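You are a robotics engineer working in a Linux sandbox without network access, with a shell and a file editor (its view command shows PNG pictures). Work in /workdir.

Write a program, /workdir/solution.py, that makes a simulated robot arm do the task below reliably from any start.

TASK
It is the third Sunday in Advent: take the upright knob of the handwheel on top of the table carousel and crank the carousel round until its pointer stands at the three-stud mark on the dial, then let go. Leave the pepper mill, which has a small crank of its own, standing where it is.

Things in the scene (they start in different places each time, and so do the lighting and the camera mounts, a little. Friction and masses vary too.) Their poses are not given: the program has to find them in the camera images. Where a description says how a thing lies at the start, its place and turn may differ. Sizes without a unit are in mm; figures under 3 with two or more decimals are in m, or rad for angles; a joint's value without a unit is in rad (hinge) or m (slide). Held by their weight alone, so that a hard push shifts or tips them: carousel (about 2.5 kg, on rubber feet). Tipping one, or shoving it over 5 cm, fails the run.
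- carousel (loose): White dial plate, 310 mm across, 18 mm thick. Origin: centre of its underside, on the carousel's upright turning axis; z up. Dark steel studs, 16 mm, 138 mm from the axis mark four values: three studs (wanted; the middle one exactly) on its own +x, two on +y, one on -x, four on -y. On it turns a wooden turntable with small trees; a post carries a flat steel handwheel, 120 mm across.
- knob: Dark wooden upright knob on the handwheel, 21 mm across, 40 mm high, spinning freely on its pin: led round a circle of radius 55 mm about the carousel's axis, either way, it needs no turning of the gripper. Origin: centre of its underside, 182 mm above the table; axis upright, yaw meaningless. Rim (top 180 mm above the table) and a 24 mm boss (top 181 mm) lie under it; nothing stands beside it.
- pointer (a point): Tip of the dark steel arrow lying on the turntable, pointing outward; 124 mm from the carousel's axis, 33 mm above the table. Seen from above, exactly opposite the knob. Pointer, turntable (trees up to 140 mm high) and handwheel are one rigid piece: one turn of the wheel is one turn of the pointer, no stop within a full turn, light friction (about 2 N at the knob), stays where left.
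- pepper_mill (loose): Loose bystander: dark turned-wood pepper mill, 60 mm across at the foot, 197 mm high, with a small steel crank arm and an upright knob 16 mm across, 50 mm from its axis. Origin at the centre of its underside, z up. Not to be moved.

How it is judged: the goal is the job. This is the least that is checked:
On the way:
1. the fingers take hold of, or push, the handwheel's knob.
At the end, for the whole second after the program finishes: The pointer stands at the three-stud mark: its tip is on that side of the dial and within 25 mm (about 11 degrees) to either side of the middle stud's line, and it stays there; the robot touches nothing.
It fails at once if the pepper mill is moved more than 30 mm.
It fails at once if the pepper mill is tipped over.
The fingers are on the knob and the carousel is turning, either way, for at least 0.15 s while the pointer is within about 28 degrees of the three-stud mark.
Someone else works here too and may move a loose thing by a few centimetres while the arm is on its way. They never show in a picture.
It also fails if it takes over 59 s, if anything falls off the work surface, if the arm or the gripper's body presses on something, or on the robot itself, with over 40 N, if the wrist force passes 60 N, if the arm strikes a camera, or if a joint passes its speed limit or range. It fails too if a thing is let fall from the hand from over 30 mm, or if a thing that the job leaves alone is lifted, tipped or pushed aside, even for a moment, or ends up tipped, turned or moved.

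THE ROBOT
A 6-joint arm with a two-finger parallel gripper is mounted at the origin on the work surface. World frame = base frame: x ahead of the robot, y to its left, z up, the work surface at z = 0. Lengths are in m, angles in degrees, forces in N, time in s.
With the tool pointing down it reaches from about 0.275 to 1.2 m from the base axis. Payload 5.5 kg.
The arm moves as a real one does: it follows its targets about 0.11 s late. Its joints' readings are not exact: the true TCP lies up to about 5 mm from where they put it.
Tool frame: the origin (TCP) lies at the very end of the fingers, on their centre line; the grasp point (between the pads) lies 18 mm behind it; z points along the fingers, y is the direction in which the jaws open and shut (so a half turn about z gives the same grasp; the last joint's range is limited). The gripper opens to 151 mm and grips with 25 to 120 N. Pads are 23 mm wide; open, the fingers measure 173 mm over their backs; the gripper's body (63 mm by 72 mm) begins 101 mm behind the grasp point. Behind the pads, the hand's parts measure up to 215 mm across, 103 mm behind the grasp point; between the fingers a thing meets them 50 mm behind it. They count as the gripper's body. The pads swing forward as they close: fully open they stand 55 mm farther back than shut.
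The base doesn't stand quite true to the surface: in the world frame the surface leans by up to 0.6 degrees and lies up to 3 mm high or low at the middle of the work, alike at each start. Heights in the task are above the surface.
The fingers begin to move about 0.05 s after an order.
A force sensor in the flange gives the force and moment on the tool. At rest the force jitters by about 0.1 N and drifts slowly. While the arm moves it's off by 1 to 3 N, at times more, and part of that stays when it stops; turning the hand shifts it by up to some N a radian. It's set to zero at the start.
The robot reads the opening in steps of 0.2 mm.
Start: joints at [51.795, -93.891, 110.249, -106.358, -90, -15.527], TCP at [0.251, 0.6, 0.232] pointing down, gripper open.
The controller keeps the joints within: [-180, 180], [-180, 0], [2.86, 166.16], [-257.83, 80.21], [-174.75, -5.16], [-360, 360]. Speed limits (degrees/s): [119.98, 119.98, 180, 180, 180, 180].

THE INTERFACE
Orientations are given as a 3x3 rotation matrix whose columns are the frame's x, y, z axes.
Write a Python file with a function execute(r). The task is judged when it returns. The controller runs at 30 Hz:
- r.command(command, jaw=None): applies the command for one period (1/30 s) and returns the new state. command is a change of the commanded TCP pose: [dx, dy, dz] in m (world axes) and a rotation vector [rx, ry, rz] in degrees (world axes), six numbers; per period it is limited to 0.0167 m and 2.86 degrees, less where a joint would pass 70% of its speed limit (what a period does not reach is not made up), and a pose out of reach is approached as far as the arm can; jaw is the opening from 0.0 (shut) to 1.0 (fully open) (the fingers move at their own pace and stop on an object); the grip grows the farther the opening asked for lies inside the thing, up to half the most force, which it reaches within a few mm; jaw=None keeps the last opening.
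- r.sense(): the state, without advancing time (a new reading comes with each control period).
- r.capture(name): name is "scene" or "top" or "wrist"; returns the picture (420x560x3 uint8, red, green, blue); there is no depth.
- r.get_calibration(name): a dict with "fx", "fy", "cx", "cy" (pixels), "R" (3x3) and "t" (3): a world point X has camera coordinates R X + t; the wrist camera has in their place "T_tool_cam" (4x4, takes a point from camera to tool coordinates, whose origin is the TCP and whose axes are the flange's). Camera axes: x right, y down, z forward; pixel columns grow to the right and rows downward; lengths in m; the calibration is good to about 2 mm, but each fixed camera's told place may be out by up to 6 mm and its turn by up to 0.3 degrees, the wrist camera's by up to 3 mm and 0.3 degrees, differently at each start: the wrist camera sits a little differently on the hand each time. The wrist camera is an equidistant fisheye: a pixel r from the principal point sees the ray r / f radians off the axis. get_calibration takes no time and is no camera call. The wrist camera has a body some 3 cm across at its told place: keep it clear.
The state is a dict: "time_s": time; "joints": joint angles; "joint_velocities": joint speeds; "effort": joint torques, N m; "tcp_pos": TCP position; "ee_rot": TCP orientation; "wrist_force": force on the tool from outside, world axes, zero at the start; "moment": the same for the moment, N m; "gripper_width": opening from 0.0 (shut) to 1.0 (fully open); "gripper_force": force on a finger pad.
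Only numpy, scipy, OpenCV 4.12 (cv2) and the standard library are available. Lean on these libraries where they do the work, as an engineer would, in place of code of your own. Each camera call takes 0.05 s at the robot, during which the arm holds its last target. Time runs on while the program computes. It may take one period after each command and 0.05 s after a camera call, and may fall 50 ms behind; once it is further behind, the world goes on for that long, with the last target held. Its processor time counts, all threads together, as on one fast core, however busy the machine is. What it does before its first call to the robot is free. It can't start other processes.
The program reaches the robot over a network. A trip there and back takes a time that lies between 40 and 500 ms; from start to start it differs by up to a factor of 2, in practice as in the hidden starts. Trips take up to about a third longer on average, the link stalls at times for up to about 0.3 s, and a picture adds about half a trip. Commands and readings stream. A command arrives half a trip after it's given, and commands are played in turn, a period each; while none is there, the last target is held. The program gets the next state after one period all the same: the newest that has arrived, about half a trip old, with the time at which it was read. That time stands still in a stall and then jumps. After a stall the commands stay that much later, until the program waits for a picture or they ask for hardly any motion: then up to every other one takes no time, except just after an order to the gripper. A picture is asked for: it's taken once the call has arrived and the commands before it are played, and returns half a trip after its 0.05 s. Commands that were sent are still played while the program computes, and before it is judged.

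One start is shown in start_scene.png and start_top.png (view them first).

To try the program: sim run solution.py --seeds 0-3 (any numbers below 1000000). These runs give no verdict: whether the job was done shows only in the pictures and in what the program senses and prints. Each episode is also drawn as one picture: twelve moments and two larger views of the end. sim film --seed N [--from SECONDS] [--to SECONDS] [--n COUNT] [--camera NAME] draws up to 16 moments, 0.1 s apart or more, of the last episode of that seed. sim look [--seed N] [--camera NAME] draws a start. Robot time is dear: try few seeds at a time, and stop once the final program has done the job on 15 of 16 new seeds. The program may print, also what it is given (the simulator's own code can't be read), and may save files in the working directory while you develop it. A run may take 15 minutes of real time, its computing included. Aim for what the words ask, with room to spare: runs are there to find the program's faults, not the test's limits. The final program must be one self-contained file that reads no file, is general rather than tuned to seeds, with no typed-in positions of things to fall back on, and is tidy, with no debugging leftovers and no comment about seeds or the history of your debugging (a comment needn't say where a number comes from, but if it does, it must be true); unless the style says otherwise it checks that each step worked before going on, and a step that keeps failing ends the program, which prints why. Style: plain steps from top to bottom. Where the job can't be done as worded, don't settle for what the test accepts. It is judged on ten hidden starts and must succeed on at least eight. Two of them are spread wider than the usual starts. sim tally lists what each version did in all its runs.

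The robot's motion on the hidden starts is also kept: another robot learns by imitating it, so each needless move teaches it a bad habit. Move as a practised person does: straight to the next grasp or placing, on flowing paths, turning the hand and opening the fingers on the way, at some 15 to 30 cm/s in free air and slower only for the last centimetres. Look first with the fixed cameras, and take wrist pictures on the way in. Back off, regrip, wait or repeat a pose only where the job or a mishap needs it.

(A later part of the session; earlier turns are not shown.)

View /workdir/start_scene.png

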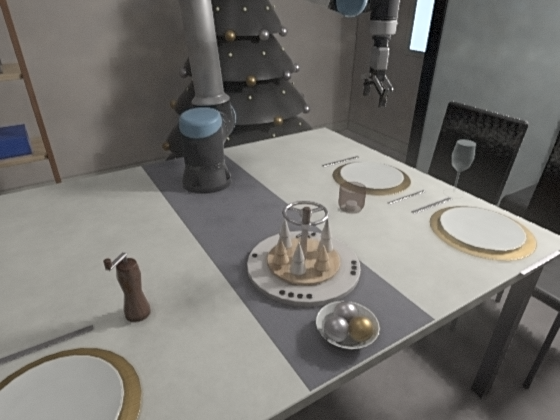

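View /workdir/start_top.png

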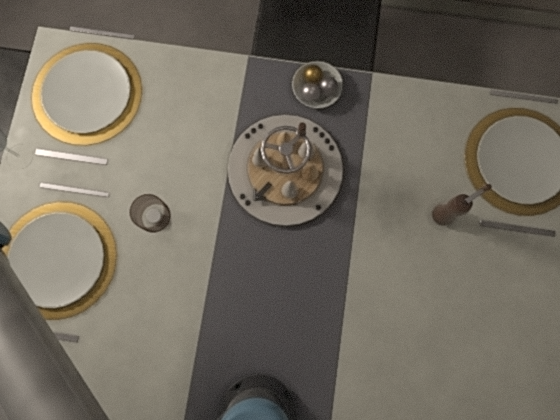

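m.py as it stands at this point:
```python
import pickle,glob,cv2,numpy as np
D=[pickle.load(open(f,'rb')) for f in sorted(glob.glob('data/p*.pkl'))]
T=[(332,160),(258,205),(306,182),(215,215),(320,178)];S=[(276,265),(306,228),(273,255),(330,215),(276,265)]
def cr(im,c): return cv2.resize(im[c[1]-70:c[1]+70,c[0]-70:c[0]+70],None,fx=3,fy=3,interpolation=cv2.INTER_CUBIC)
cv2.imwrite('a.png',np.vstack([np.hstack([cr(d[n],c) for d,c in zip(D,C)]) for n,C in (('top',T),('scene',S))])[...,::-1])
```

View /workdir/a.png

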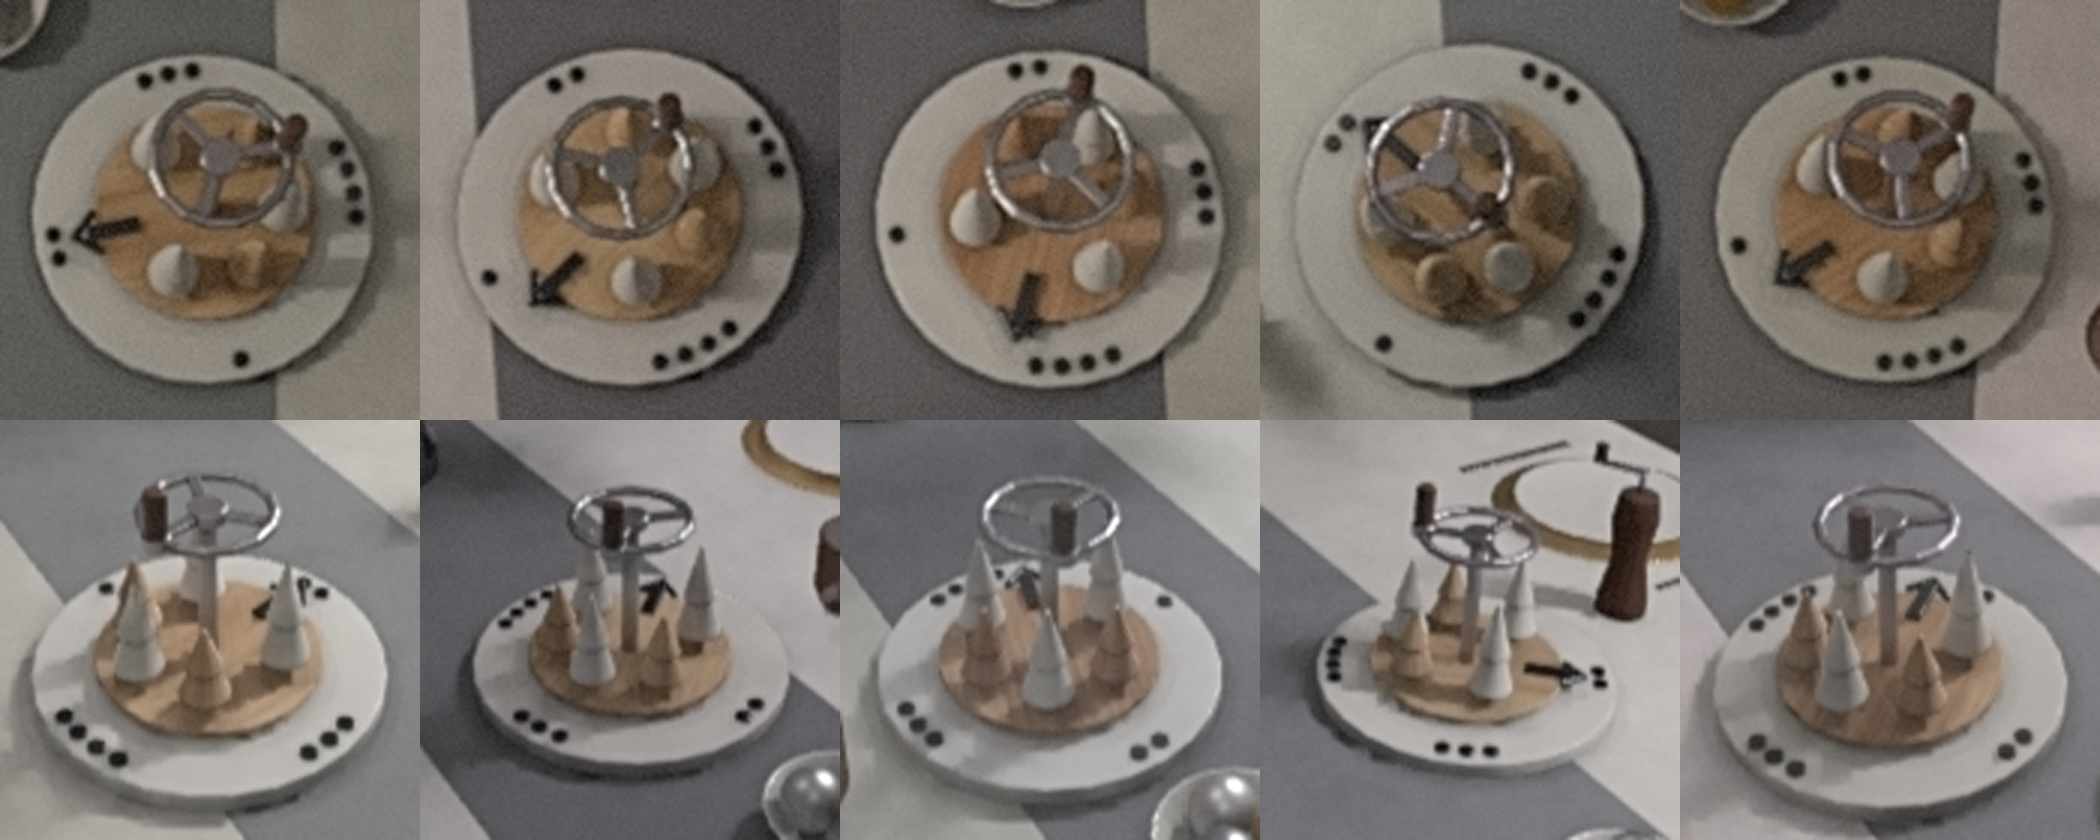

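```bash
cd /workdir; cat > vis.py <<'E'
import numpy as np, cv2
class View:
    def __init__(s,img,cal,state=None):
        s.img=img; s.f=np.array([cal["fx"],cal["fy"]]); s.c=np.array([cal["cx"],cal["cy"]])
        s.fish="T_tool_cam" in cal
        if s.fish:
            T=np.asarray(cal["T_tool_cam"]); Rw=state["ee_rot"]@T[:3,:3]
            s.R=Rw.T; s.pos=state["tcp_pos"]+state["ee_rot"]@T[:3,3]
        else:
            s.R=np.asarray(cal["R"]); s.pos=-s.R.T@cal["t"]
    def project(s,X):
        P=(X-s.pos)@s.R.T
        if s.fish:
            n=np.hypot(P[...,0],P[...,1])+1e-9; k=np.arctan2(n,P[...,2])/n
        else: k=1/P[...,2]
        return P[...,:2]*k[...,None]*s.f+s.c
    def plane(s,c,half,z,res):
        g=np.arange(-half,half,res); x,y=np.meshgrid(g+c[0],g+c[1])
        uv=s.project(np.stack([x,y,np.full_like(x,z)],-1)).astype(np.float32)
        return cv2.remap(s.img,uv,None,cv2.INTER_CUBIC)
E
cat > m.py <<'E'
import pickle,glob,cv2,numpy as np
from vis import *
from scipy.optimize import least_squares
D=[pickle.load(open(f,'rb')) for f in sorted(glob.glob('data/p*.pkl'))]
for d in D:
    v=View(d['top'],d['top_cal']); im=v.plane((.55,0),.4,.02,.001)
    g=cv2.cvtColor(im,cv2.COLOR_RGB2GRAY).astype(np.float32)
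    g=cv2.GaussianBlur(g,(0,0),1.5)
    cl=cv2.morphologyEx(g,cv2.MORPH_CLOSE,cv2.getStructuringElement(2,(25,25)))
    m=(g<.55*cl).astype(np.uint8)
    n,l,st,ce=cv2.connectedComponentsWithStats(m)
    k=(st[:,4]>70)&(st[:,4]<300)&(st[:,2]<20)&(st[:,3]<20)
    p=ce[k]
    f=least_squares(lambda c:np.hypot(*(p-c[:2]).T)-c[2],[*np.median(p,0),138],loss='cauchy')
    q=p-f.x[:2];q=q[abs(f.fun)<4]
    print(f.x*.001+[.15,-.4,0],st[k,4],np.sort(np.degrees(np.arctan2(q[:,1],q[:,0]))).round(1))
E
python3 m.py
```

```text
[ 0.65077058 -0.11575986  0.13814203] [149 132 128 167  93 186 152  93 153 160 164 128 131  88  86] [-165.8  -89.7  -80.4  -70.6  -61.5    4.9   14.3   23.6   99.5  108.9]
[0.55798241 0.04649598 0.13815179] [167 141 143 144 137 147 144 143 148  94  86 133] [-174.3 -164.9 -155.5 -146.   -79.4  -70.   -60.6   15.2   24.7  109.9]
[ 0.60670653 -0.08260899  0.13779478] [142 148 135  94 136 147  78 152 133 136 143 144] [-178.1 -168.7 -159.1  -92.6  -83.   -73.9    2.1   11.5   96.7  172.4]
[0.5303751  0.1638686  0.13689747] [152 147 148 139 149 145 150  84  88 140 124 132] [-141.2 -132.1 -122.3 -113.1  -46.3  -37.   -27.6   48.4   57.8  142.9]
[ 0.64869877 -0.09719064  0.12183773] [134 146 143 123 139 129 140 142 157 150 127 113 148  72] [-89.3 -79.5 -68.4  20.   30.4 135.8]
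```

```bash
cd /workdir; cat > vis.py <<'E'
import numpy as np, cv2
from scipy.optimize import least_squares
from scipy.spatial import cKDTree

STUD_R, STUD_Z, STUD_STEP = 0.138, 0.021, np.radians(9.4)
STUD_ANGLES = np.array([quarter * np.pi / 2 + (i - (n - 1) / 2) * STUD_STEP
                        for quarter, n in enumerate((3, 2, 1, 4)) for i in range(n)])
CRANK_R, KNOB_R, KNOB_BOTTOM, KNOB_TOP = 0.055, 0.0105, 0.182, 0.222
POINTER_R, POINTER_Z = 0.124, 0.033

def unit(a): return np.stack([np.cos(a), np.sin(a)], -1)
def wrap(a): return (a + np.pi) % (2 * np.pi) - np.pi
def at_height(xy, z): return np.concatenate([xy, np.broadcast_to(z, xy.shape[:-1])[..., None]], -1)

class View:
    def __init__(s,img,cal,state=None):
        s.img=img; s.f=np.array([cal["fx"],cal["fy"]]); s.c=np.array([cal["cx"],cal["cy"]])
        s.fish="T_tool_cam" in cal
        if s.fish:
            T=np.asarray(cal["T_tool_cam"]); Rw=state["ee_rot"]@T[:3,:3]
            s.R=Rw.T; s.pos=state["tcp_pos"]+state["ee_rot"]@T[:3,3]
        else:
            s.R=np.asarray(cal["R"]); s.pos=-s.R.T@cal["t"]
    def project(s,X):
        P=(X-s.pos)@s.R.T
        if s.fish:
            n=np.hypot(P[...,0],P[...,1])+1e-9; k=np.arctan2(n,P[...,2])/n
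        else: k=1/P[...,2]
        return P[...,:2]*k[...,None]*s.f+s.c
    def sample(s,X):
        return cv2.remap(s.img,s.project(X).astype(np.float32),None,cv2.INTER_LINEAR).astype(np.float32)
    def plane(s,c,half,z,res):
        g=np.arange(-half,half,res); x,y=np.meshgrid(g+c[0],g+c[1])
        return s.sample(np.stack([x,y,np.full_like(x,z)],-1))

def dark_spots(view, centre, half, res):
    grey = cv2.GaussianBlur(view.plane(centre, half, STUD_Z, res).mean(2), (0, 0), 0.0015 / res)
    k = int(0.026 / res) | 1
    ground = cv2.morphologyEx(grey, cv2.MORPH_CLOSE, np.ones((k, k), np.uint8))
    _, _, stats, spots = cv2.connectedComponentsWithStats((grey < 0.6 * ground).astype(np.uint8))
    w, h, area = stats[:, 2] * res, stats[:, 3] * res, stats[:, 4] * res ** 2
    ok = (area > 60e-6) & (np.maximum(w, h) < 0.023) & (area > 0.6 * w * h)
    return spots[ok] * res + centre - half

def find_dial(view, near, half, res):
    spots = dark_spots(view, near, half, res)
    tree = cKDTree(spots)
    model = STUD_R * np.exp(1j * STUD_ANGLES)
    z = spots @ [1, 1j]
    a, b = np.triu_indices(len(model), 1)
    span = model[b] - model[a]
    seen = z[None] - z[:, None]
    i, j, m = np.nonzero((abs(abs(seen)[..., None] - abs(span)) < 0.006) & (abs(span) > 0.1))
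    turn = seen[i, j] / span[m]
    origin = z[i] - turn * model[a[m]]
    guess = origin[:, None] + turn[:, None] * model
    miss, which = tree.query(np.stack([guess.real, guess.imag], -1))
    best = np.argmin((np.minimum(miss, 0.006) ** 2).sum(1))
    hit = miss[best] < 0.005
    pix = view.project(at_height(spots[which[best, hit]], STUD_Z))
    def res_(p): return (view.project(at_height(p[:2] + STUD_R * unit(p[3] + STUD_ANGLES[hit]), STUD_Z + p[2])) - pix).ravel()
    fit = least_squares(res_, [origin[best].real, origin[best].imag, 0, np.angle(turn[best])], loss="soft_l1", f_scale=0.5)
    return fit.x, hit.sum(), np.std(fit.fun)

def knob_scores(view, c, dz, A):
    u=unit(A)[:,None]; v=unit(A+np.pi/2)[:,None]
    rad=np.linspace(.072,.112,12)[:,None]
    bar=lambda off: view.sample(at_height(c-u*rad+v*off,POINTER_Z+dz)).mean(2)
    mid=(bar(-.002)+bar(.002))/2; side=np.minimum(bar(-.022),bar(.022))
    ps=np.clip(1-mid/(side+1),0,1).mean(1)
    zs=np.linspace(.192,.220,8)
    k=view.sample(at_height(np.repeat(c+CRANK_R*u,8,1),zs+dz))
    return ps,k
E
cat > m.py <<'E'
import pickle,glob,cv2,numpy as np,time
from vis import *
D=[pickle.load(open(f,'rb')) for f in sorted(glob.glob('data/p*.pkl'))]
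A=np.radians(np.arange(360))
for d in D:
    v=View(d['top'],d['top_cal']); t=time.process_time()
    p,n,e=find_dial(v,np.array([.6,0]),.56,.002); print(p.round(4),n,e,time.process_time()-t)
    ps,k=knob_scores(v,p[:2],0,A); a=ps.argmax(); print(a,ps[a],np.roll(ps,-a)[20:-20].max(),k[a].mean(0), v.sample(at_height((p[:2]+.125*unit(A))[None],.018))[0].mean(0))
    v=View(d['scene'],d['scene_cal']);ps,k=knob_scores(v,p[:2],0,A);print('  ',ps.argmax(),ps.max(),k[a].mean(0))
E
python3 m.py
```

```text
[ 6.506e-01 -1.156e-01  4.000e-04  2.497e-01] 10 0.1046547277763734 0.04600479000000002
283 0.6163457 0.27257782 [57.375 42.75  33.625] [132.62778 127.03611 117.675  ]
   330 0.33653736 [58.125 49.625 45.25 ]
[ 5.5750e-01  4.6600e-02  5.0000e-04 -1.2235e+00] 10 0.08353632689105678 0.03984167999999988
310 0.683161 0.37271032 [57.5   41.875 33.875] [138.17778  130.96388  123.155556]
   312 0.7286346 [37.    29.25  26.375]
[ 0.6072 -0.0825 -0.0024 -1.4524] 10 0.10808608908801576 0.034732812999999974
345 0.5392765 0.21954326 [64.5   46.375 36.25 ] [143.70833  137.0861   127.941666]
   343 0.37216687 [53.875 49.125 47.5  ]
[ 0.5322  0.1651 -0.01   -0.6459] 10 0.13793683099346865 0.030632330000000207
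226 0.3613265 0.17849885 [54.875 40.75  32.625] [137.83888 133.675   125.18889]
   220 0.6920054 [51.875 41.125 36.5  ]
[ 0.6322 -0.0869 -0.0096 -1.2613] 10 0.12261441555888819 0.03029696400000015
310 0.54219395 0.2920182 [59.875 43.    33.25 ] [124.986115 118.63611  107.825   ]
   310 0.40718818 [59.75  51.625 49.625]
```

```bash
cd /workdir; cp vis.py probe2.py; cat >> probe2.py <<'E'
import pickle
from scipy.spatial.transform import Rotation
DT=1/30
def execute(r):
    s=r.sense(); pos=s["tcp_pos"].copy(); yaw=np.arctan2(s["ee_rot"][1,0],s["ee_rot"][0,0]); log=[]; pics=[]
    def go(p,y=None,jaw=None):
        nonlocal pos,yaw
        y=yaw if y is None else y
        s=r.command([*(p-pos),0,0,np.degrees(y-yaw)],jaw); pos=p.copy(); yaw=y; log.append((p.copy(),s)); return s
    def move(p,T,y=None,jaw=None,bump=0):
        p0,y0=pos.copy(),yaw; y=yaw if y is None else y; n=int(T/DT)
        for i in range(1,n+1):
            t=i/n; t=t*t*(3-2*t); go(p0+(p-p0)*t+[0,0,bump*4*t*(1-t)],y0+(y-y0)*t,jaw)
    def snap(n):
        im=r.capture(n); s=r.sense(); pics.append((n,im,r.get_calibration(n),s)); return View(im,r.get_calibration(n),s)
    A=np.radians(np.arange(360))
    v=snap("top"); p,n,e=find_dial(v,np.array([.6,0]),.56,.002); ps,_=knob_scores(v,p[:2],0,A); th=A[ps.argmax()]; snap("scene")
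    print(p,n,np.degrees(th))
    k=p[:2]+CRANK_R*unit(th); y=yaw+wrap(2*(th-yaw))/2
    move(np.r_[k,.26],3.2,y,.42,.04); move(pos,.2)
    v=snap("wrist"); q,n,e=find_dial(v,p[:2],.24,.001); ps,_=knob_scores(v,q[:2],q[2],A); print(q,n,e,ps.argmax(),ps.max())
    move(pos,1,yaw+np.pi/3); move(pos,1.2,yaw+np.pi/3); move(pos,.2);snap("wrist")
    move(pos,1,yaw+np.pi/3); move(pos,.2)
    v=snap("wrist"); q,n,e=find_dial(v,p[:2],.24,.001); ps,_=knob_scores(v,q[:2],q[2],A); print(q,n,e,ps.argmax(),ps.max())
    pickle.dump((pics,log),open("data/h_%d.pkl"%(abs(p[0])*1e5),"wb"))
E
sim run probe2.py --seeds 6-9; ls data pics
cat > m.py <<'E'
import pickle,glob,cv2,numpy as np
D=[pickle.load(open(f,'rb'))[0] for f in sorted(glob.glob('data/h*.pkl'))]
cv2.imwrite('a.png',np.vstack([np.hstack([d[i][1] for i in (0,2,3,4)]) for d in D])[...,::-1])
E
python3 m.py
```

View /workdir/a.png

```text
seed 6: ran (10.24 s, 0.05 s of it while the program computed)
  peaks (forces smoothed over 0.04 s; joint_speed as a share of its limit): {'wrist_N': 1.57, 'joint_speed': 0.47}
  printed:
    [ 4.75723461e-01 -1.15075401e-01 -1.01525369e-05 -3.70549206e-01] 10 82.0
    [ 4.80043200e-01 -1.19752490e-01 -4.36948229e-04  2.92652384e+00] 4 0.09993939621551798 81 0.3195108
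    [ 4.78072629e-01 -1.18373278e-01 -3.52873595e-04 -3.75041956e-01] 9 0.26671822477062174 82 0.40003118
seed 7: ran (9.71 s, 0.06 s of it while the program computed)
  peaks (forces smoothed over 0.04 s; joint_speed as a share of its limit): {'wrist_N': 2.83, 'joint_speed': 0.47}
  printed:
    [ 0.57351     0.09407597 -0.00713767 -0.82068987] 10 269.0
    [ 0.5770755   0.08803519 -0.00490197 -0.82413087] 10 0.19514804481826964 267 0.47948393
    [ 0.57647531  0.09064054 -0.00308329 -0.82312248] 7 0.17060541707666274 225 0.2776822
seed 8: ran (9.68 s, 0.06 s of it while the program computed)
  peaks (forces smoothed over 0.04 s; joint_speed as a share of its limit): {'wrist_N': 3.2, 'joint_speed': 0.47}
  printed:
    [ 0.47006882  0.08314286 -0.00225047  0.86396044] 10 128.0
    [ 0.47356991  0.08039863 -0.0040083   0.86223637] 9 0.3092545706668992 129 0.25613466
    [ 0.47134309  0.08142239 -0.00273133  0.86180524] 9 0.18901282387646604 315 0.57328874
seed 9: ran (9.95 s, 0.05 s of it while the program computed)
  peaks (forces smoothed over 0.04 s; joint_speed as a share of its limit): {'wrist_N': 0.85, 'joint_speed': 0.47}
  printed:
    [ 0.6664449   0.06743074 -0.00500151  0.83229527] 10 232.00000000000003
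    [ 0.66421773  0.05910611 -0.00445602  0.83015093] 10 0.1556757231582099 92 0.32629013
    [ 0.65930536  0.06026239 -0.00458981  0.83452539] 7 0.23434331753596985 93 0.35481796
seed 6 drawn, picture: /workdir/pics/film_10_6.png
seed 7 drawn, picture: /workdir/pics/film_10_7.png
seed 8 drawn, picture: /workdir/pics/film_10_8.png
seed 9 drawn, picture: /workdir/pics/film_10_9.png
4 run
data:
h_47006.pkl
h_47572.pkl
h_57351.pkl
h_66644.pkl
p0.pkl
p1.pkl
p2.pkl
p3.pkl
p4.pkl

pics:
film_10_6.png
film_10_7.png
film_10_8.png
film_10_9.png
```

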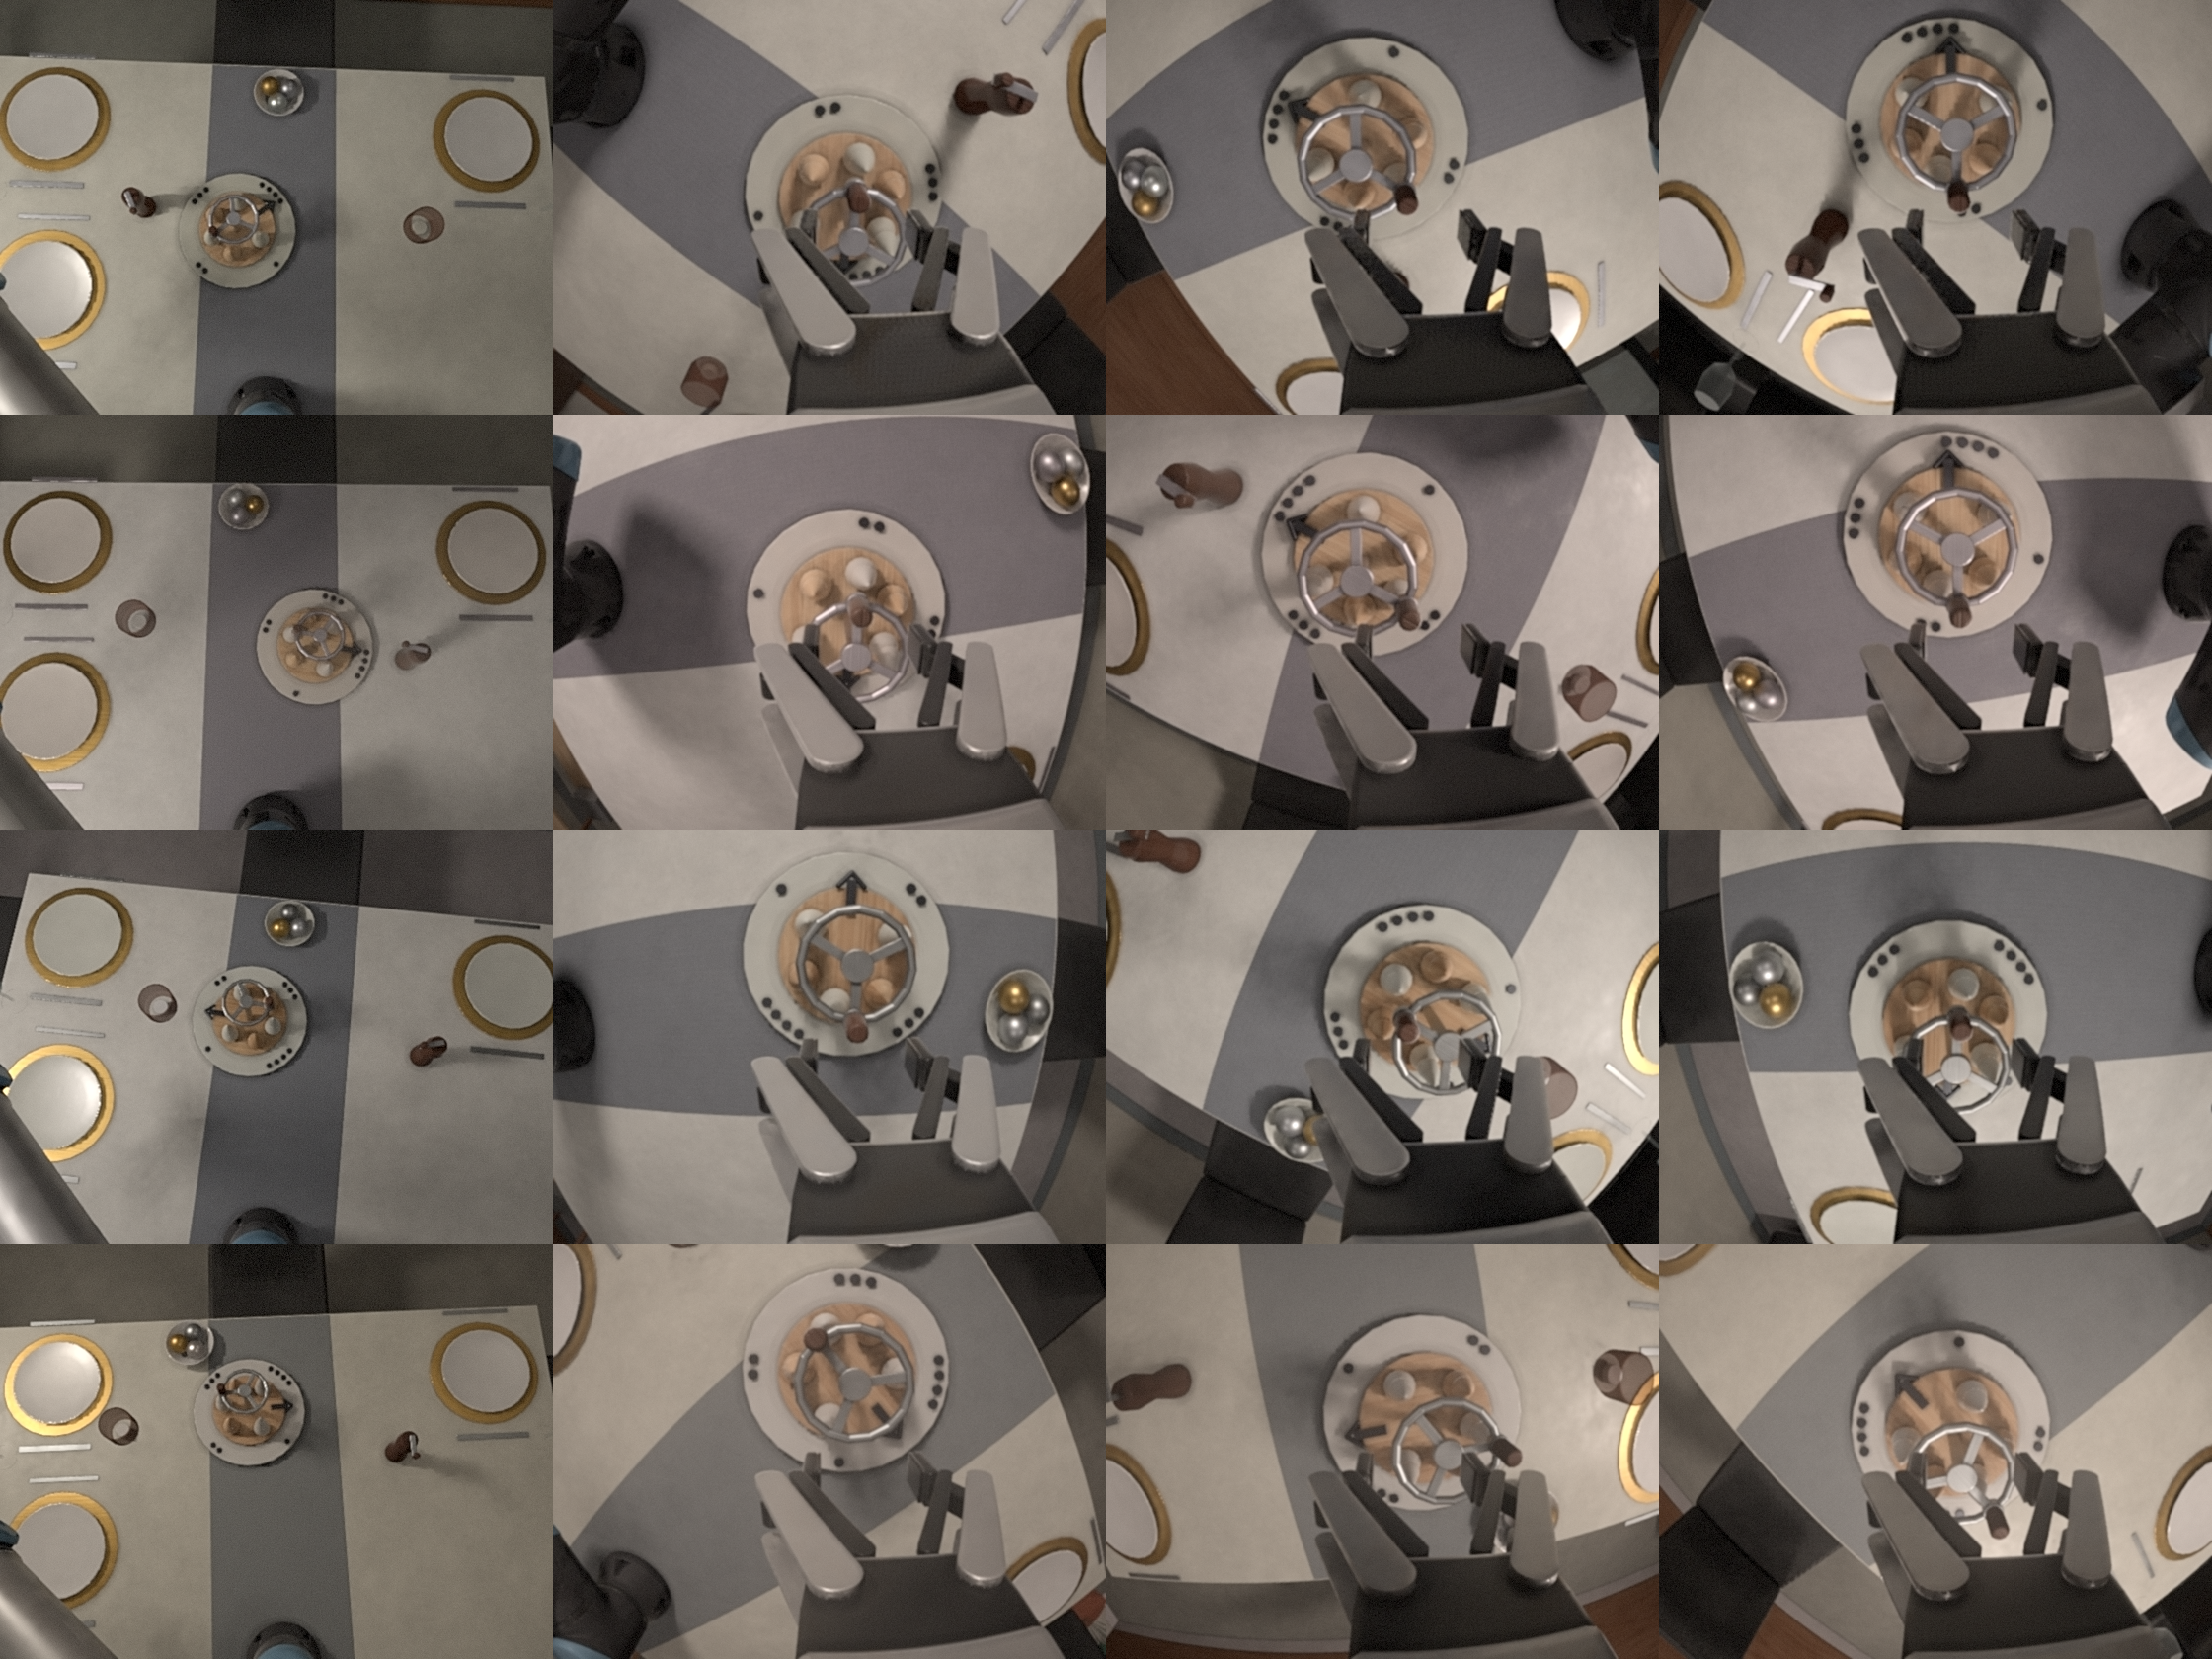

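```bash
cd /workdir; cat > m.py <<'E'
import pickle,glob,cv2,numpy as np
from vis import *
D=[pickle.load(open(f,'rb'))[0] for f in sorted(glob.glob('data/h*.pkl'))]
A=np.radians(np.arange(360))
rows=[]
for d in D:
    p,n,e=find_dial(View(*d[0][1:]),np.array([.6,0]),.56,.002)
    r1=[];r2=[];r3=[]
    for i in range(5):
        v=View(*d[i][1:]); w=np.median(v.sample(at_height((p[:2]+.12*unit(A))[None],.018))[0],0)
        uv=v.project(np.r_[p[:2],.16]); h=45 if i<2 else 90
        im=cv2.GaussianBlur(v.img.astype(np.float32),(0,0),.8)/w
        im=cv2.resize(im[int(uv[1])-h:int(uv[1])+h,int(uv[0])-h:int(uv[0])+h],(270,270))+.03
        L=np.log(im); red=L[...,0]-2*L[...,1]+L[...,2]
        r1.append(im*180); r2.append(np.repeat((red*700+60)[...,None],3,2))
    rows+= [np.hstack(r1),np.hstack(r2)]
cv2.imwrite('a.png',np.clip(np.vstack(rows),0,255)[...,::-1].astype(np.uint8))
E
python3 m.py
```

View /workdir/a.png

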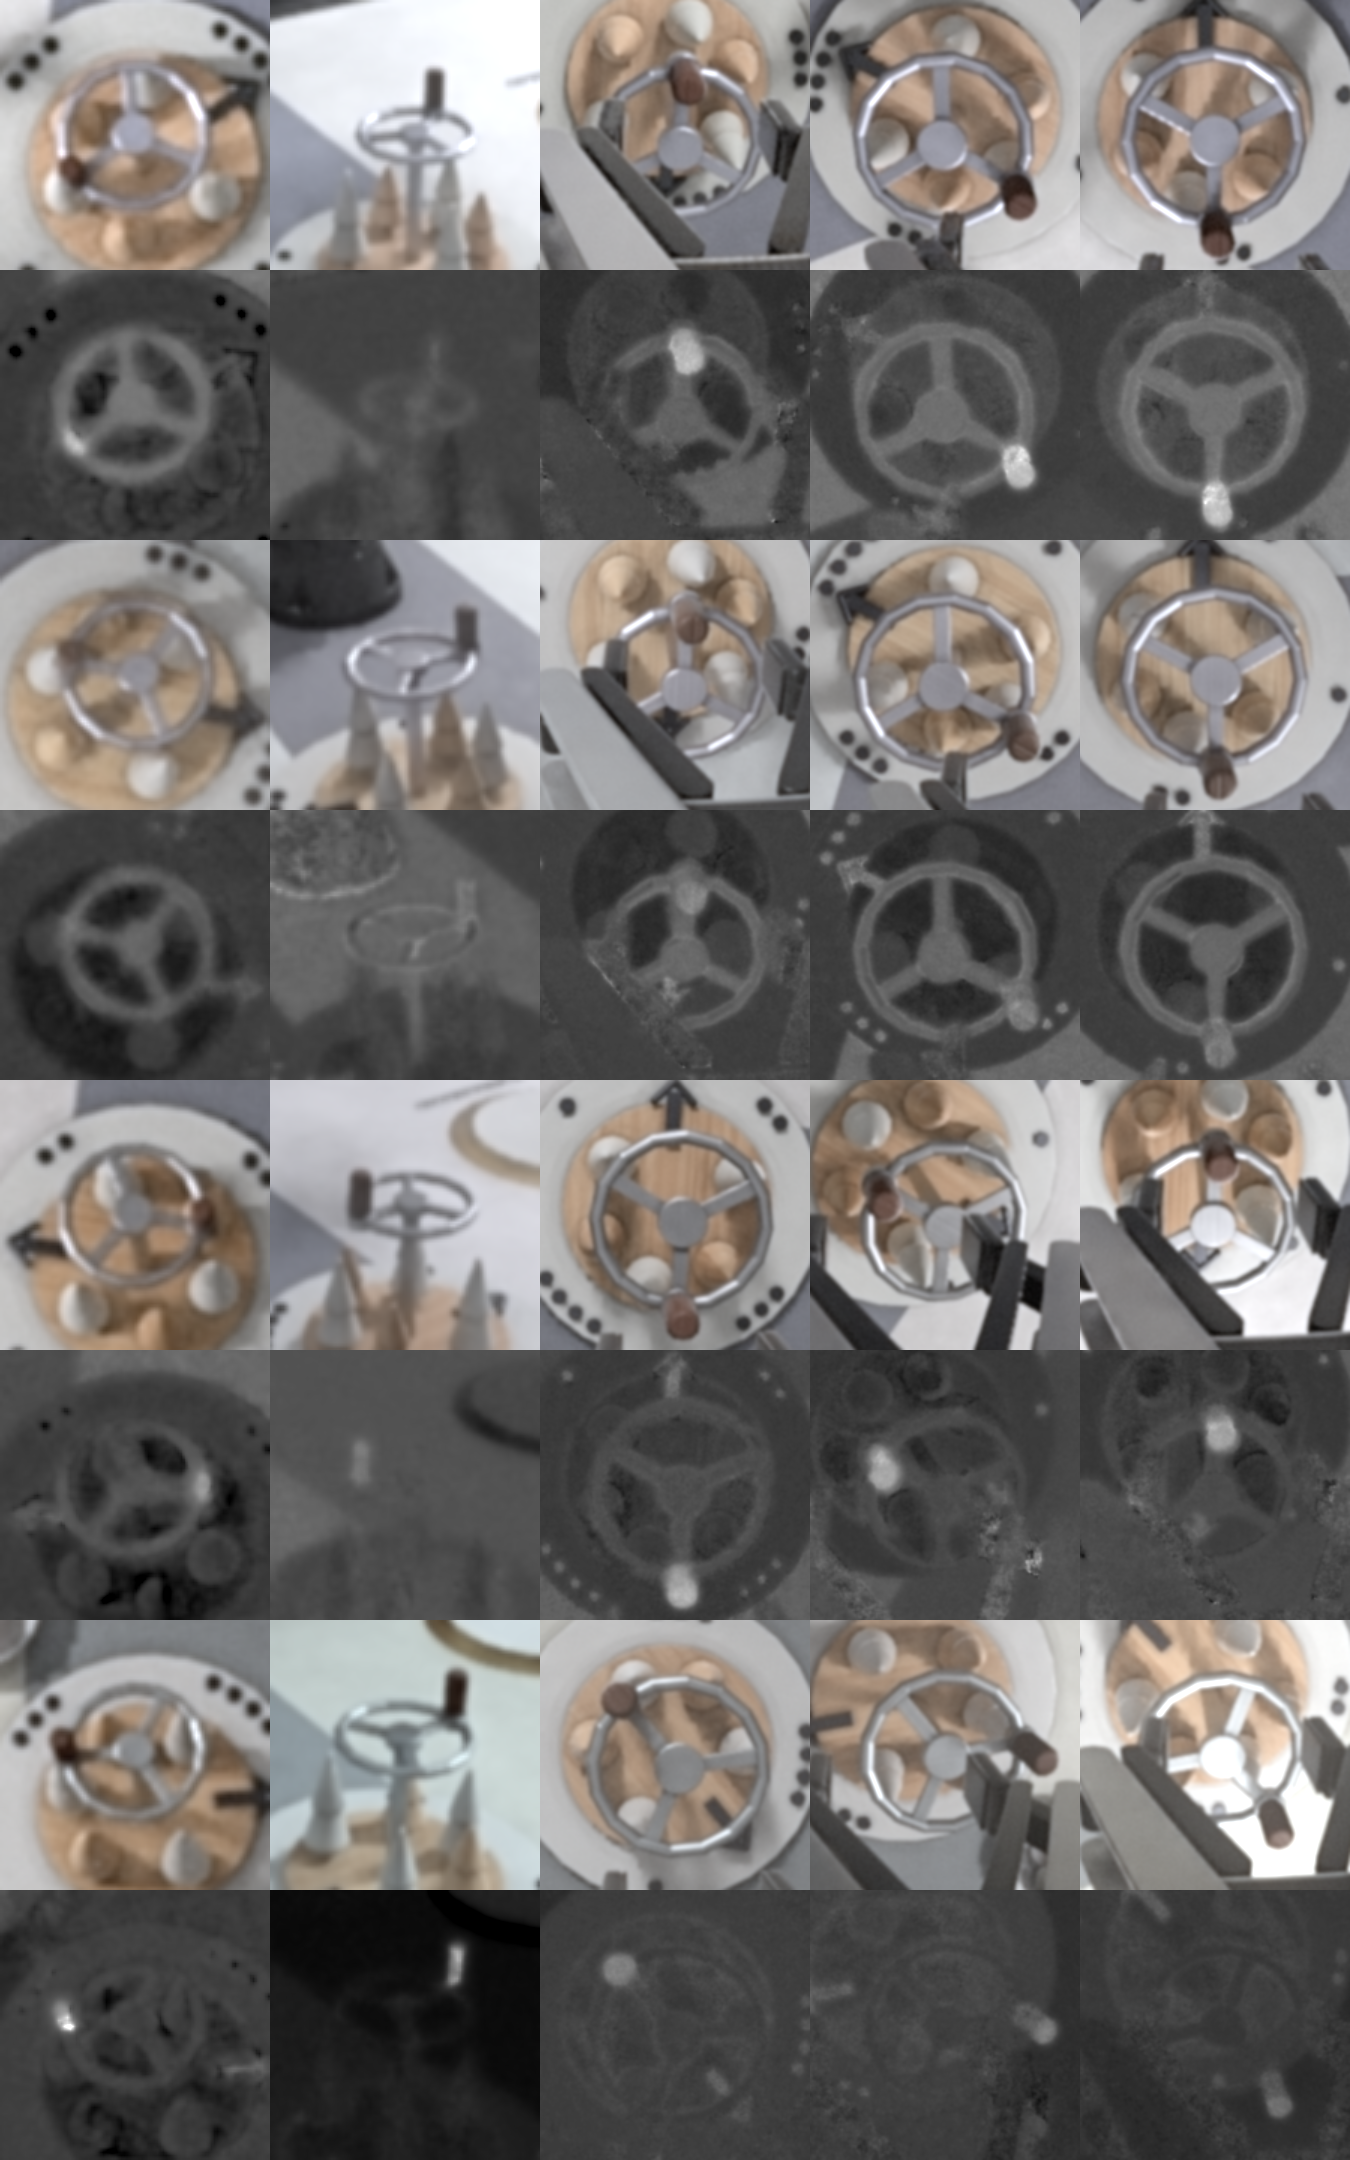

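```bash
cd /workdir; cat > m.py <<'E'
import pickle,glob,cv2,numpy as np
from vis import *
D=[pickle.load(open(f,'rb'))[0] for f in sorted(glob.glob('data/h*.pkl'))]
r=[];r2=[]
for d,i in zip(D,(4,4,2,2)):
    p,n,e=find_dial(View(*d[0][1:]),np.array([.6,0]),.56,.002)
    v=View(*d[i][1:]);q,n,e=find_dial(v,p[:2],.24,.001)
    for z,h,o in ((.177,.08,r),(.033,.16,r2)):
        im=v.plane(q[:2],h,z+q[2],h/240).astype(np.uint8).copy()
        for R in ((.015,.05,.06) if z>.1 else (.06,.1,.124)): cv2.circle(im,(240,240),int(R/h*240),(0,255,0),1)
        o.append(im)
cv2.imwrite('a.png',np.vstack([np.hstack(r),np.hstack(r2)])[...,::-1])
E
python3 m.py
```

View /workdir/a.png

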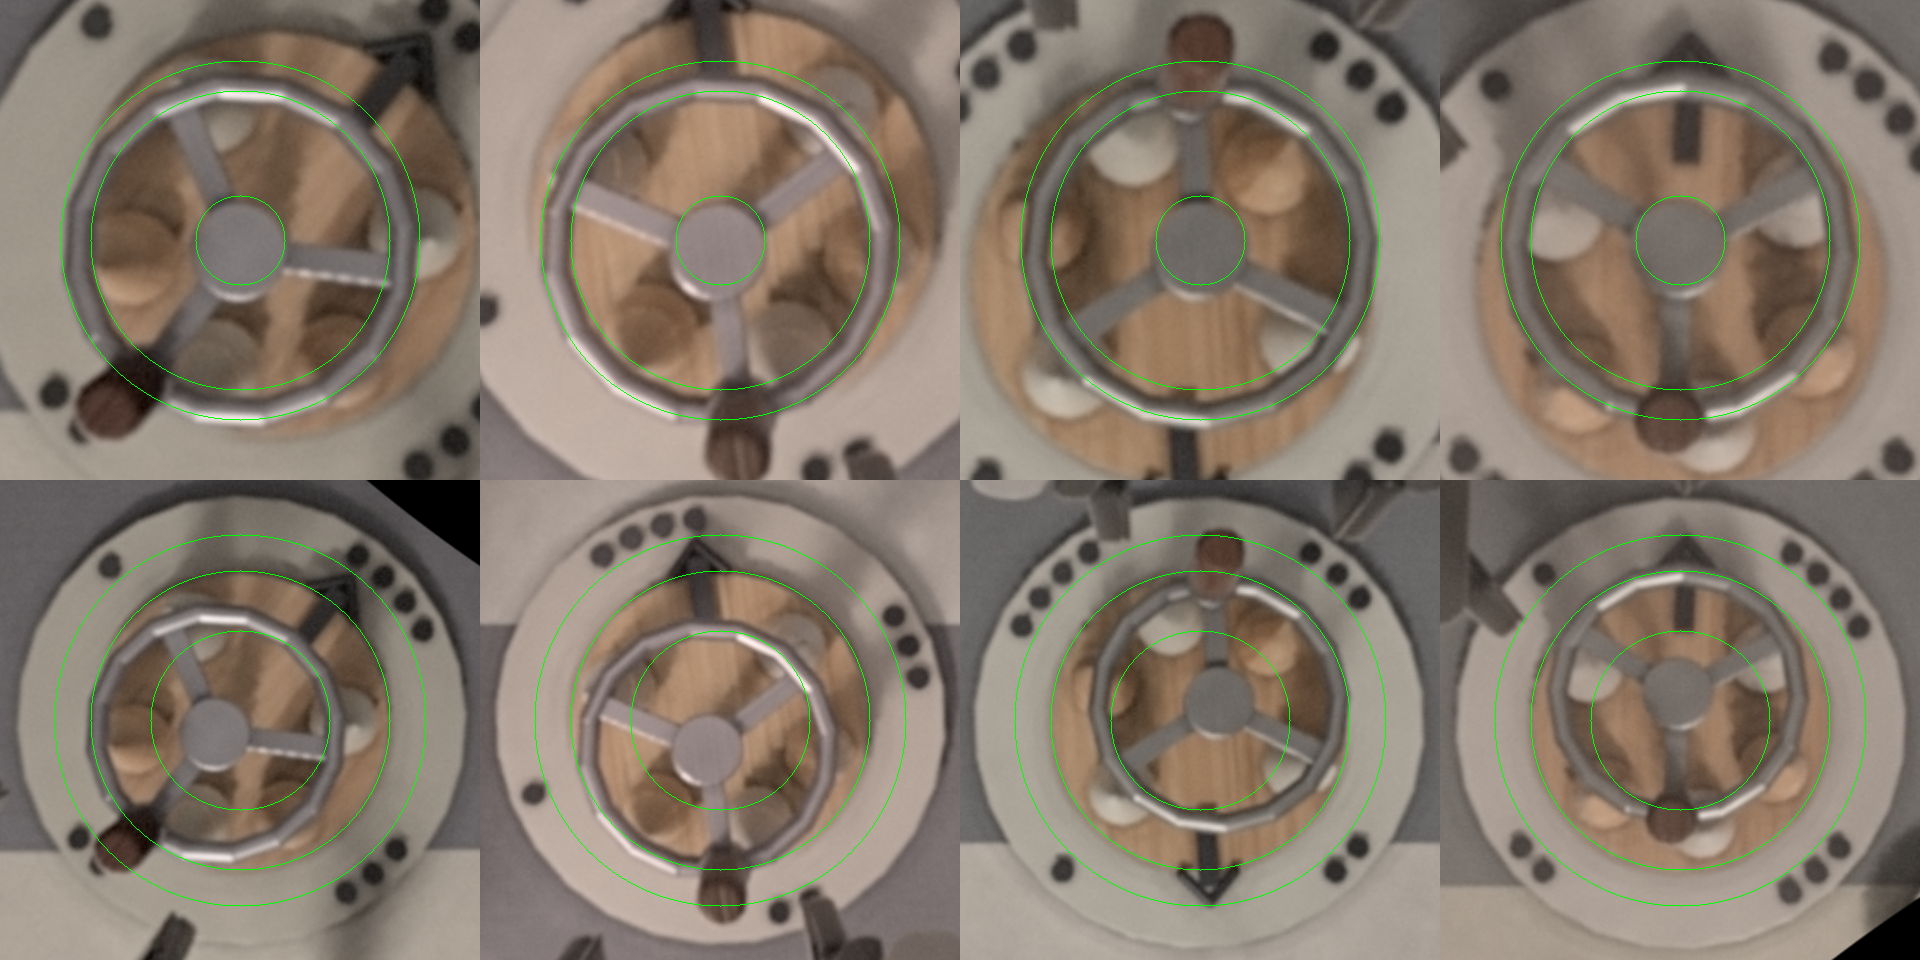

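```bash
cd /workdir; cat > solution.py <<'E'
"""Crank the table carousel by its knob until the pointer stands at the three-stud mark."""
from dataclasses import dataclass

import cv2
import numpy as np
from scipy.optimize import least_squares, minimize
from scipy.spatial import cKDTree

# The carousel, in its own frame (m, rad).
STUD_R, STUD_Z, STUD_STEP = 0.138, 0.021, np.radians(9.4)
STUD_ANGLES = np.array([quarter * np.pi / 2 + (i - (count - 1) / 2) * STUD_STEP
                        for quarter, count in enumerate((3, 2, 1, 4)) for i in range(count)])
CRANK_R, WHEEL_Z, POINTER_Z = 0.055, 0.176, 0.033
KNOB_WIDTH = 0.021

# The hand.
DT = 1 / 30
JAW_SPAN = 0.151
JAW_READY, JAW_GRIP = 0.058 / JAW_SPAN, 0.014 / JAW_SPAN
HOVER_Z, GRASP_Z = 0.260, 0.194          # fingertip heights above the carousel's underside
TRAVEL_SPEED, NEAR_SPEED, CRANK_SPEED = 0.30, 0.12, 0.09
TURN_SPEED = np.radians(80)

GOOD_ENOUGH = np.radians(5)
TRIES = 3


class StepFailed(Exception):
    pass


def unit(angle):
    return np.stack([np.cos(angle), np.sin(angle)], -1)


def wrap(angle):
    return (angle + np.pi) % (2 * np.pi) - np.pi


def at_height(xy, z):
    return np.concatenate([xy, np.broadcast_to(z, xy.shape[:-1])[..., None]], -1)


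# ---------------------------------------------------------------- seeing

class View:
    """A picture that can be read at world points."""

    def __init__(self, image, cal, state):
        self.image = image.astype(np.float32)
        self.focal = np.array([cal["fx"], cal["fy"]])
        self.middle = np.array([cal["cx"], cal["cy"]])
        self.fisheye = "T_tool_cam" in cal
        if self.fisheye:
            mount, hand = np.asarray(cal["T_tool_cam"]), np.asarray(state["ee_rot"])
            self.rot = (hand @ mount[:3, :3]).T
            self.pos = state["tcp_pos"] + hand @ mount[:3, 3]
        else:
            self.rot = np.asarray(cal["R"])
            self.pos = -self.rot.T @ cal["t"]

    def project(self, points):
        p = (points - self.pos) @ self.rot.T
        if self.fisheye:
            off_axis = np.hypot(p[..., 0], p[..., 1]) + 1e-9
            scale = np.arctan2(off_axis, p[..., 2]) / off_axis
        else:
            scale = 1 / p[..., 2]
        return p[..., :2] * scale[..., None] * self.focal + self.middle

    def colour(self, xy, z):
        """Colours at a 2-D array of points."""
        pixels = self.project(at_height(xy, z)).astype(np.float32)
        return cv2.remap(self.image, pixels, None, cv2.INTER_LINEAR) + 1


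@dataclass
class Carousel:
    axis: np.ndarray      # xy of the handwheel's centre
    base: float           # height of the underside
    mark: float           # bearing of the three-stud mark
    crank: float          # bearing of the knob

    @property
    def knob(self):
        return self.axis + CRANK_R * unit(self.crank)

    @property
    def to_go(self):
        """The shortest turn that brings the pointer, opposite the knob, to the mark."""
        return wrap(self.mark - self.crank - np.pi)


def dark_spots(view, centre, half, step):
    """xy of the stud-sized dark spots in a square of the dial's plane."""
    ticks = np.arange(-half, half, step)
    plan = view.colour(np.stack(np.meshgrid(ticks, ticks), -1) + centre, STUD_Z)
    grey = cv2.GaussianBlur(cv2.cvtColor(plan, cv2.COLOR_RGB2GRAY), (0, 0), 0.0015 / step)
    size = int(0.026 / step) | 1
    ground = cv2.morphologyEx(grey, cv2.MORPH_CLOSE, np.ones((size, size), np.uint8))
    spots = np.empty((0, 2))
    for darkness in (0.6, 0.75, 0.45):
        mask = (grey < darkness * ground).astype(np.uint8)
        _, _, stats, middles = cv2.connectedComponentsWithStats(mask)
        w, h, area = stats[:, 2] * step, stats[:, 3] * step, stats[:, 4] * step ** 2
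        round_ = (area > 60e-6) & (np.maximum(w, h) < 0.023) & (area > 0.6 * w * h)
        new = middles[round_] * step + centre - half
        spots = np.vstack([spots, new[cKDTree(spots).query(new)[0] > 0.008]])
    return spots


def find_dial(view, centre, half, step):
    """Match the stud pattern: (xy, height of the underside, bearing of the mark), or None."""
    spots = dark_spots(view, centre, half, step)

    # Every pair of spots as far apart as two studs proposes a pose.
    studs = STUD_R * np.exp(1j * STUD_ANGLES)
    a, b = np.triu_indices(len(studs), 1)
    span = studs[b] - studs[a]
    seen = spots @ [1, 1j]
    gaps = seen[None] - seen[:, None]
    i, j, k = np.nonzero((abs(abs(gaps)[..., None] - abs(span)) < 0.006) & (abs(span) > 0.25))
    if len(i) == 0:
        return None
    turn = gaps[i, j] / span[k]
    origin = seen[i] - turn * studs[a[k]]
    expected = origin[:, None] + turn[:, None] * studs
    miss, nearest = cKDTree(spots).query(np.stack([expected.real, expected.imag], -1),
                                         distance_upper_bound=0.006)
    best = np.argmin((np.minimum(miss, 0.006) ** 2).sum(1))
    hit = miss[best] < 0.005
    if hit.sum() < 7:                    # six studs also fit the dial turned half round
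        return None

    pixels = view.project(at_height(spots[nearest[best, hit]], STUD_Z))

    def error(p):
        xy = p[:2] + STUD_R * unit(p[3] + STUD_ANGLES[hit])
        return (view.project(at_height(xy, STUD_Z + p[2])) - pixels).ravel()

    start = [origin[best].real, origin[best].imag, 0.0, np.angle(turn[best])]
    fit = least_squares(error, start, loss="soft_l1", f_scale=0.5).x
    return fit[:2], fit[2], fit[3]


def ray_points(axis, bearings, radii, aside=0.0):
    """Points along rays from the axis, shifted sideways: bearings x radii x 2."""
    return (axis + unit(bearings)[:, None] * radii[:, None]
            + unit(bearings + np.pi / 2)[:, None] * aside)


def find_wheel(view, axis, base):
    """The handwheel's centre and the knob's bearing, or None."""
    bearings = np.radians(np.arange(360))
    white = np.median(view.colour(ray_points(axis, bearings, np.array([0.12])), base + STUD_Z), (0, 1))

    def woodiness(xy):
        c = view.colour(xy, base + WHEEL_Z) / white
        return np.clip(np.log(c[..., 0] / c[..., 2]) / 0.35, 0, 1)

    def spokes(centre, angles, inside, outside):
        def along(aside):
            return woodiness(ray_points(centre, angles, np.linspace(0.021, 0.045, 13), aside)).mean(1)
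        return (along(outside) + along(-outside) - along(inside) - along(-inside)) / 2

    def lightness(xy, z):
        return (view.colour(xy, base + z) / white).mean(2)

    # The grey spokes over the wood give the bearing up to a third of a turn.
    spoke_score = spokes(axis, bearings, 0.002, 0.010).reshape(3, 120).mean(0)
    if spoke_score.max() < 0.2:
        return None
    three = bearings[spoke_score.argmax()::120]

    # The knob's spoke is the one with something dark on its end and the dark arrow opposite.
    arrow = [lightness(ray_points(axis, three + np.pi, np.linspace(0.062, 0.114, 14), aside), POINTER_Z)
             for aside in (0.0, 0.025, -0.025)]
    arrow_score = np.clip(1 - 2 * arrow[0] / (arrow[1] + arrow[2]), 0, 1).mean(1)
    knob = lightness(ray_points(axis, three, np.full(8, CRANK_R)), np.linspace(0.190, 0.220, 8))
    crank = three[np.argmax(arrow_score - knob.mean(1))]

    # Refine on the edges of the spokes and of the rim.
    def misfit(p):
        centre = axis + p[:2] / 1000
        rim = woodiness(ray_points(centre, bearings[::5], np.array([0.046, 0.052, 0.057, 0.063])))
        edges = spokes(centre, crank + np.radians(p[2] + np.array([0, 120, 240])), 0.003, 0.008)
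        return -edges.mean() - rim.mean(0) @ [0.5, -0.5, -0.5, 0.5]

    simplex = np.vstack([np.zeros(3), 1.5 * np.eye(3)])
    fit = minimize(misfit, simplex[0], method="Nelder-Mead",
                   options={"initial_simplex": simplex, "xatol": 0.1, "maxfev": 70}).x
    return axis + fit[:2] / 1000, crank + np.radians(fit[2])


def find_carousel(view, centre, half, step):
    dial = find_dial(view, centre, half, step)
    if dial is None:
        return None
    axis, base, mark = dial
    wheel = find_wheel(view, axis, base)
    if wheel is None:
        return None
    return Carousel(wheel[0], base, mark, wheel[1])
E
cat > m.py <<'E'
import pickle,glob,cv2,numpy as np,time
import solution as S
from solution import *
def show(v,n,c,h,st):
    t=time.process_time(); k=find_carousel(v,c,h,st); t=time.process_time()-t
    d=find_dial(v,c,h,st)
    print(n,k and (k.axis.round(4),((k.axis-d[0])*1000).round(1),round(k.base,4),np.degrees([k.mark,k.crank]).round(1)),d is not None,round(t,3));return k
for f in sorted(glob.glob('data/p*.pkl')):
    d=pickle.load(open(f,'rb'))
    for n in ('top','scene'): show(View(d[n],d[n+'_cal'],None),n,np.array([.6,0]),.5,.002)
for f in sorted(glob.glob('data/h*.pkl')):
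    d=pickle.load(open(f,'rb'))[0];print()
    k=show(View(*d[0][1:]),'top',np.array([.6,0]),.5,.002);show(View(*d[1][1:]),'scene',np.array([.6,0]),.5,.002)
    for i in (2,3,4): show(View(*d[i][1:]),'wrist',k.axis,.24,.001)
E
python3 m.py
```

```text
top (array([ 0.6511, -0.1123]), array([0.6, 3.3]), np.float64(0.0005), array([ 14.3, 283.8])) True 0.058
scene None True 0.032
top (array([0.559 , 0.0497]), array([1.4, 3.2]), np.float64(0.0003), array([-70.1, 308. ])) True 0.059
scene None True 0.034
top (array([ 0.6079, -0.0806]), array([0.7, 2. ]), np.float64(-0.0024), array([-83.2, 342.4])) True 0.052
scene None True 0.034
top (array([0.534 , 0.1683]), array([2. , 3.3]), np.float64(-0.0095), array([-37. , 224.2])) True 0.056
scene None False 0.03
top (array([ 0.6333, -0.084 ]), array([1.2, 2.9]), np.float64(-0.0093), array([-72.3, 307.3])) True 0.056
scene None True 0.034

top (array([0.4708, 0.0869]), array([0.6, 3.8]), np.float64(-0.0026), array([ 49.5, 126.8])) True 0.05
scene None False 0.026
wrist (array([0.4733, 0.0827]), array([-0.2,  2.2]), np.float64(-0.0038), array([ 49.4, 127.7])) True 0.052
wrist (array([0.4723, 0.0855]), array([0.1, 3.5]), np.float64(-0.004), array([ 49.5, 127.8])) True 0.057
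wrist (array([0.4715, 0.085 ]), array([0.2, 3.7]), np.float64(-0.0029), array([ 49.4, 127.3])) True 0.054

top (array([ 0.4756, -0.112 ]), array([-0.1,  3.1]), np.float64(0.0005), array([-21.3,  80.3])) True 0.055
scene None True 0.039
wrist None False 0.03
wrist (array([ 0.4785, -0.1142]), array([-0.4,  3.7]), np.float64(0.0003), array([-21.5,  82.4])) True 0.054
wrist (array([ 0.4772, -0.1149]), array([-0.8,  3.4]), np.float64(-0.0003), array([-21.5,  81.8])) True 0.051

top (array([0.5743, 0.0985]), array([0.8, 4.4]), np.float64(-0.0074), array([-47. , 267.5])) True 0.05
scene None True 0.034
wrist (array([0.5767, 0.092 ]), array([-0.4,  4. ]), np.float64(-0.0048), array([-47.2, 267.1])) True 0.056
wrist (array([0.5769, 0.0941]), array([-0.4,  3.7]), np.float64(-0.0048), array([-47.1, 266.9])) True 0.054
wrist (array([0.5767, 0.0946]), array([0.4, 4. ]), np.float64(-0.0031), array([-47.1, 266.7])) True 0.048

top (array([0.669 , 0.0713]), array([2.5, 3.8]), np.float64(-0.0052), array([47.7, 90.7])) True 0.053
scene None True 0.037
wrist (array([0.6636, 0.0621]), array([-0.6,  3. ]), np.float64(-0.0044), array([47.6, 91.7])) True 0.057
wrist None False 0.029
wrist (array([0.6597, 0.0653]), array([0.4, 5. ]), np.float64(-0.0046), array([47.8, 92.8])) True 0.056
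```

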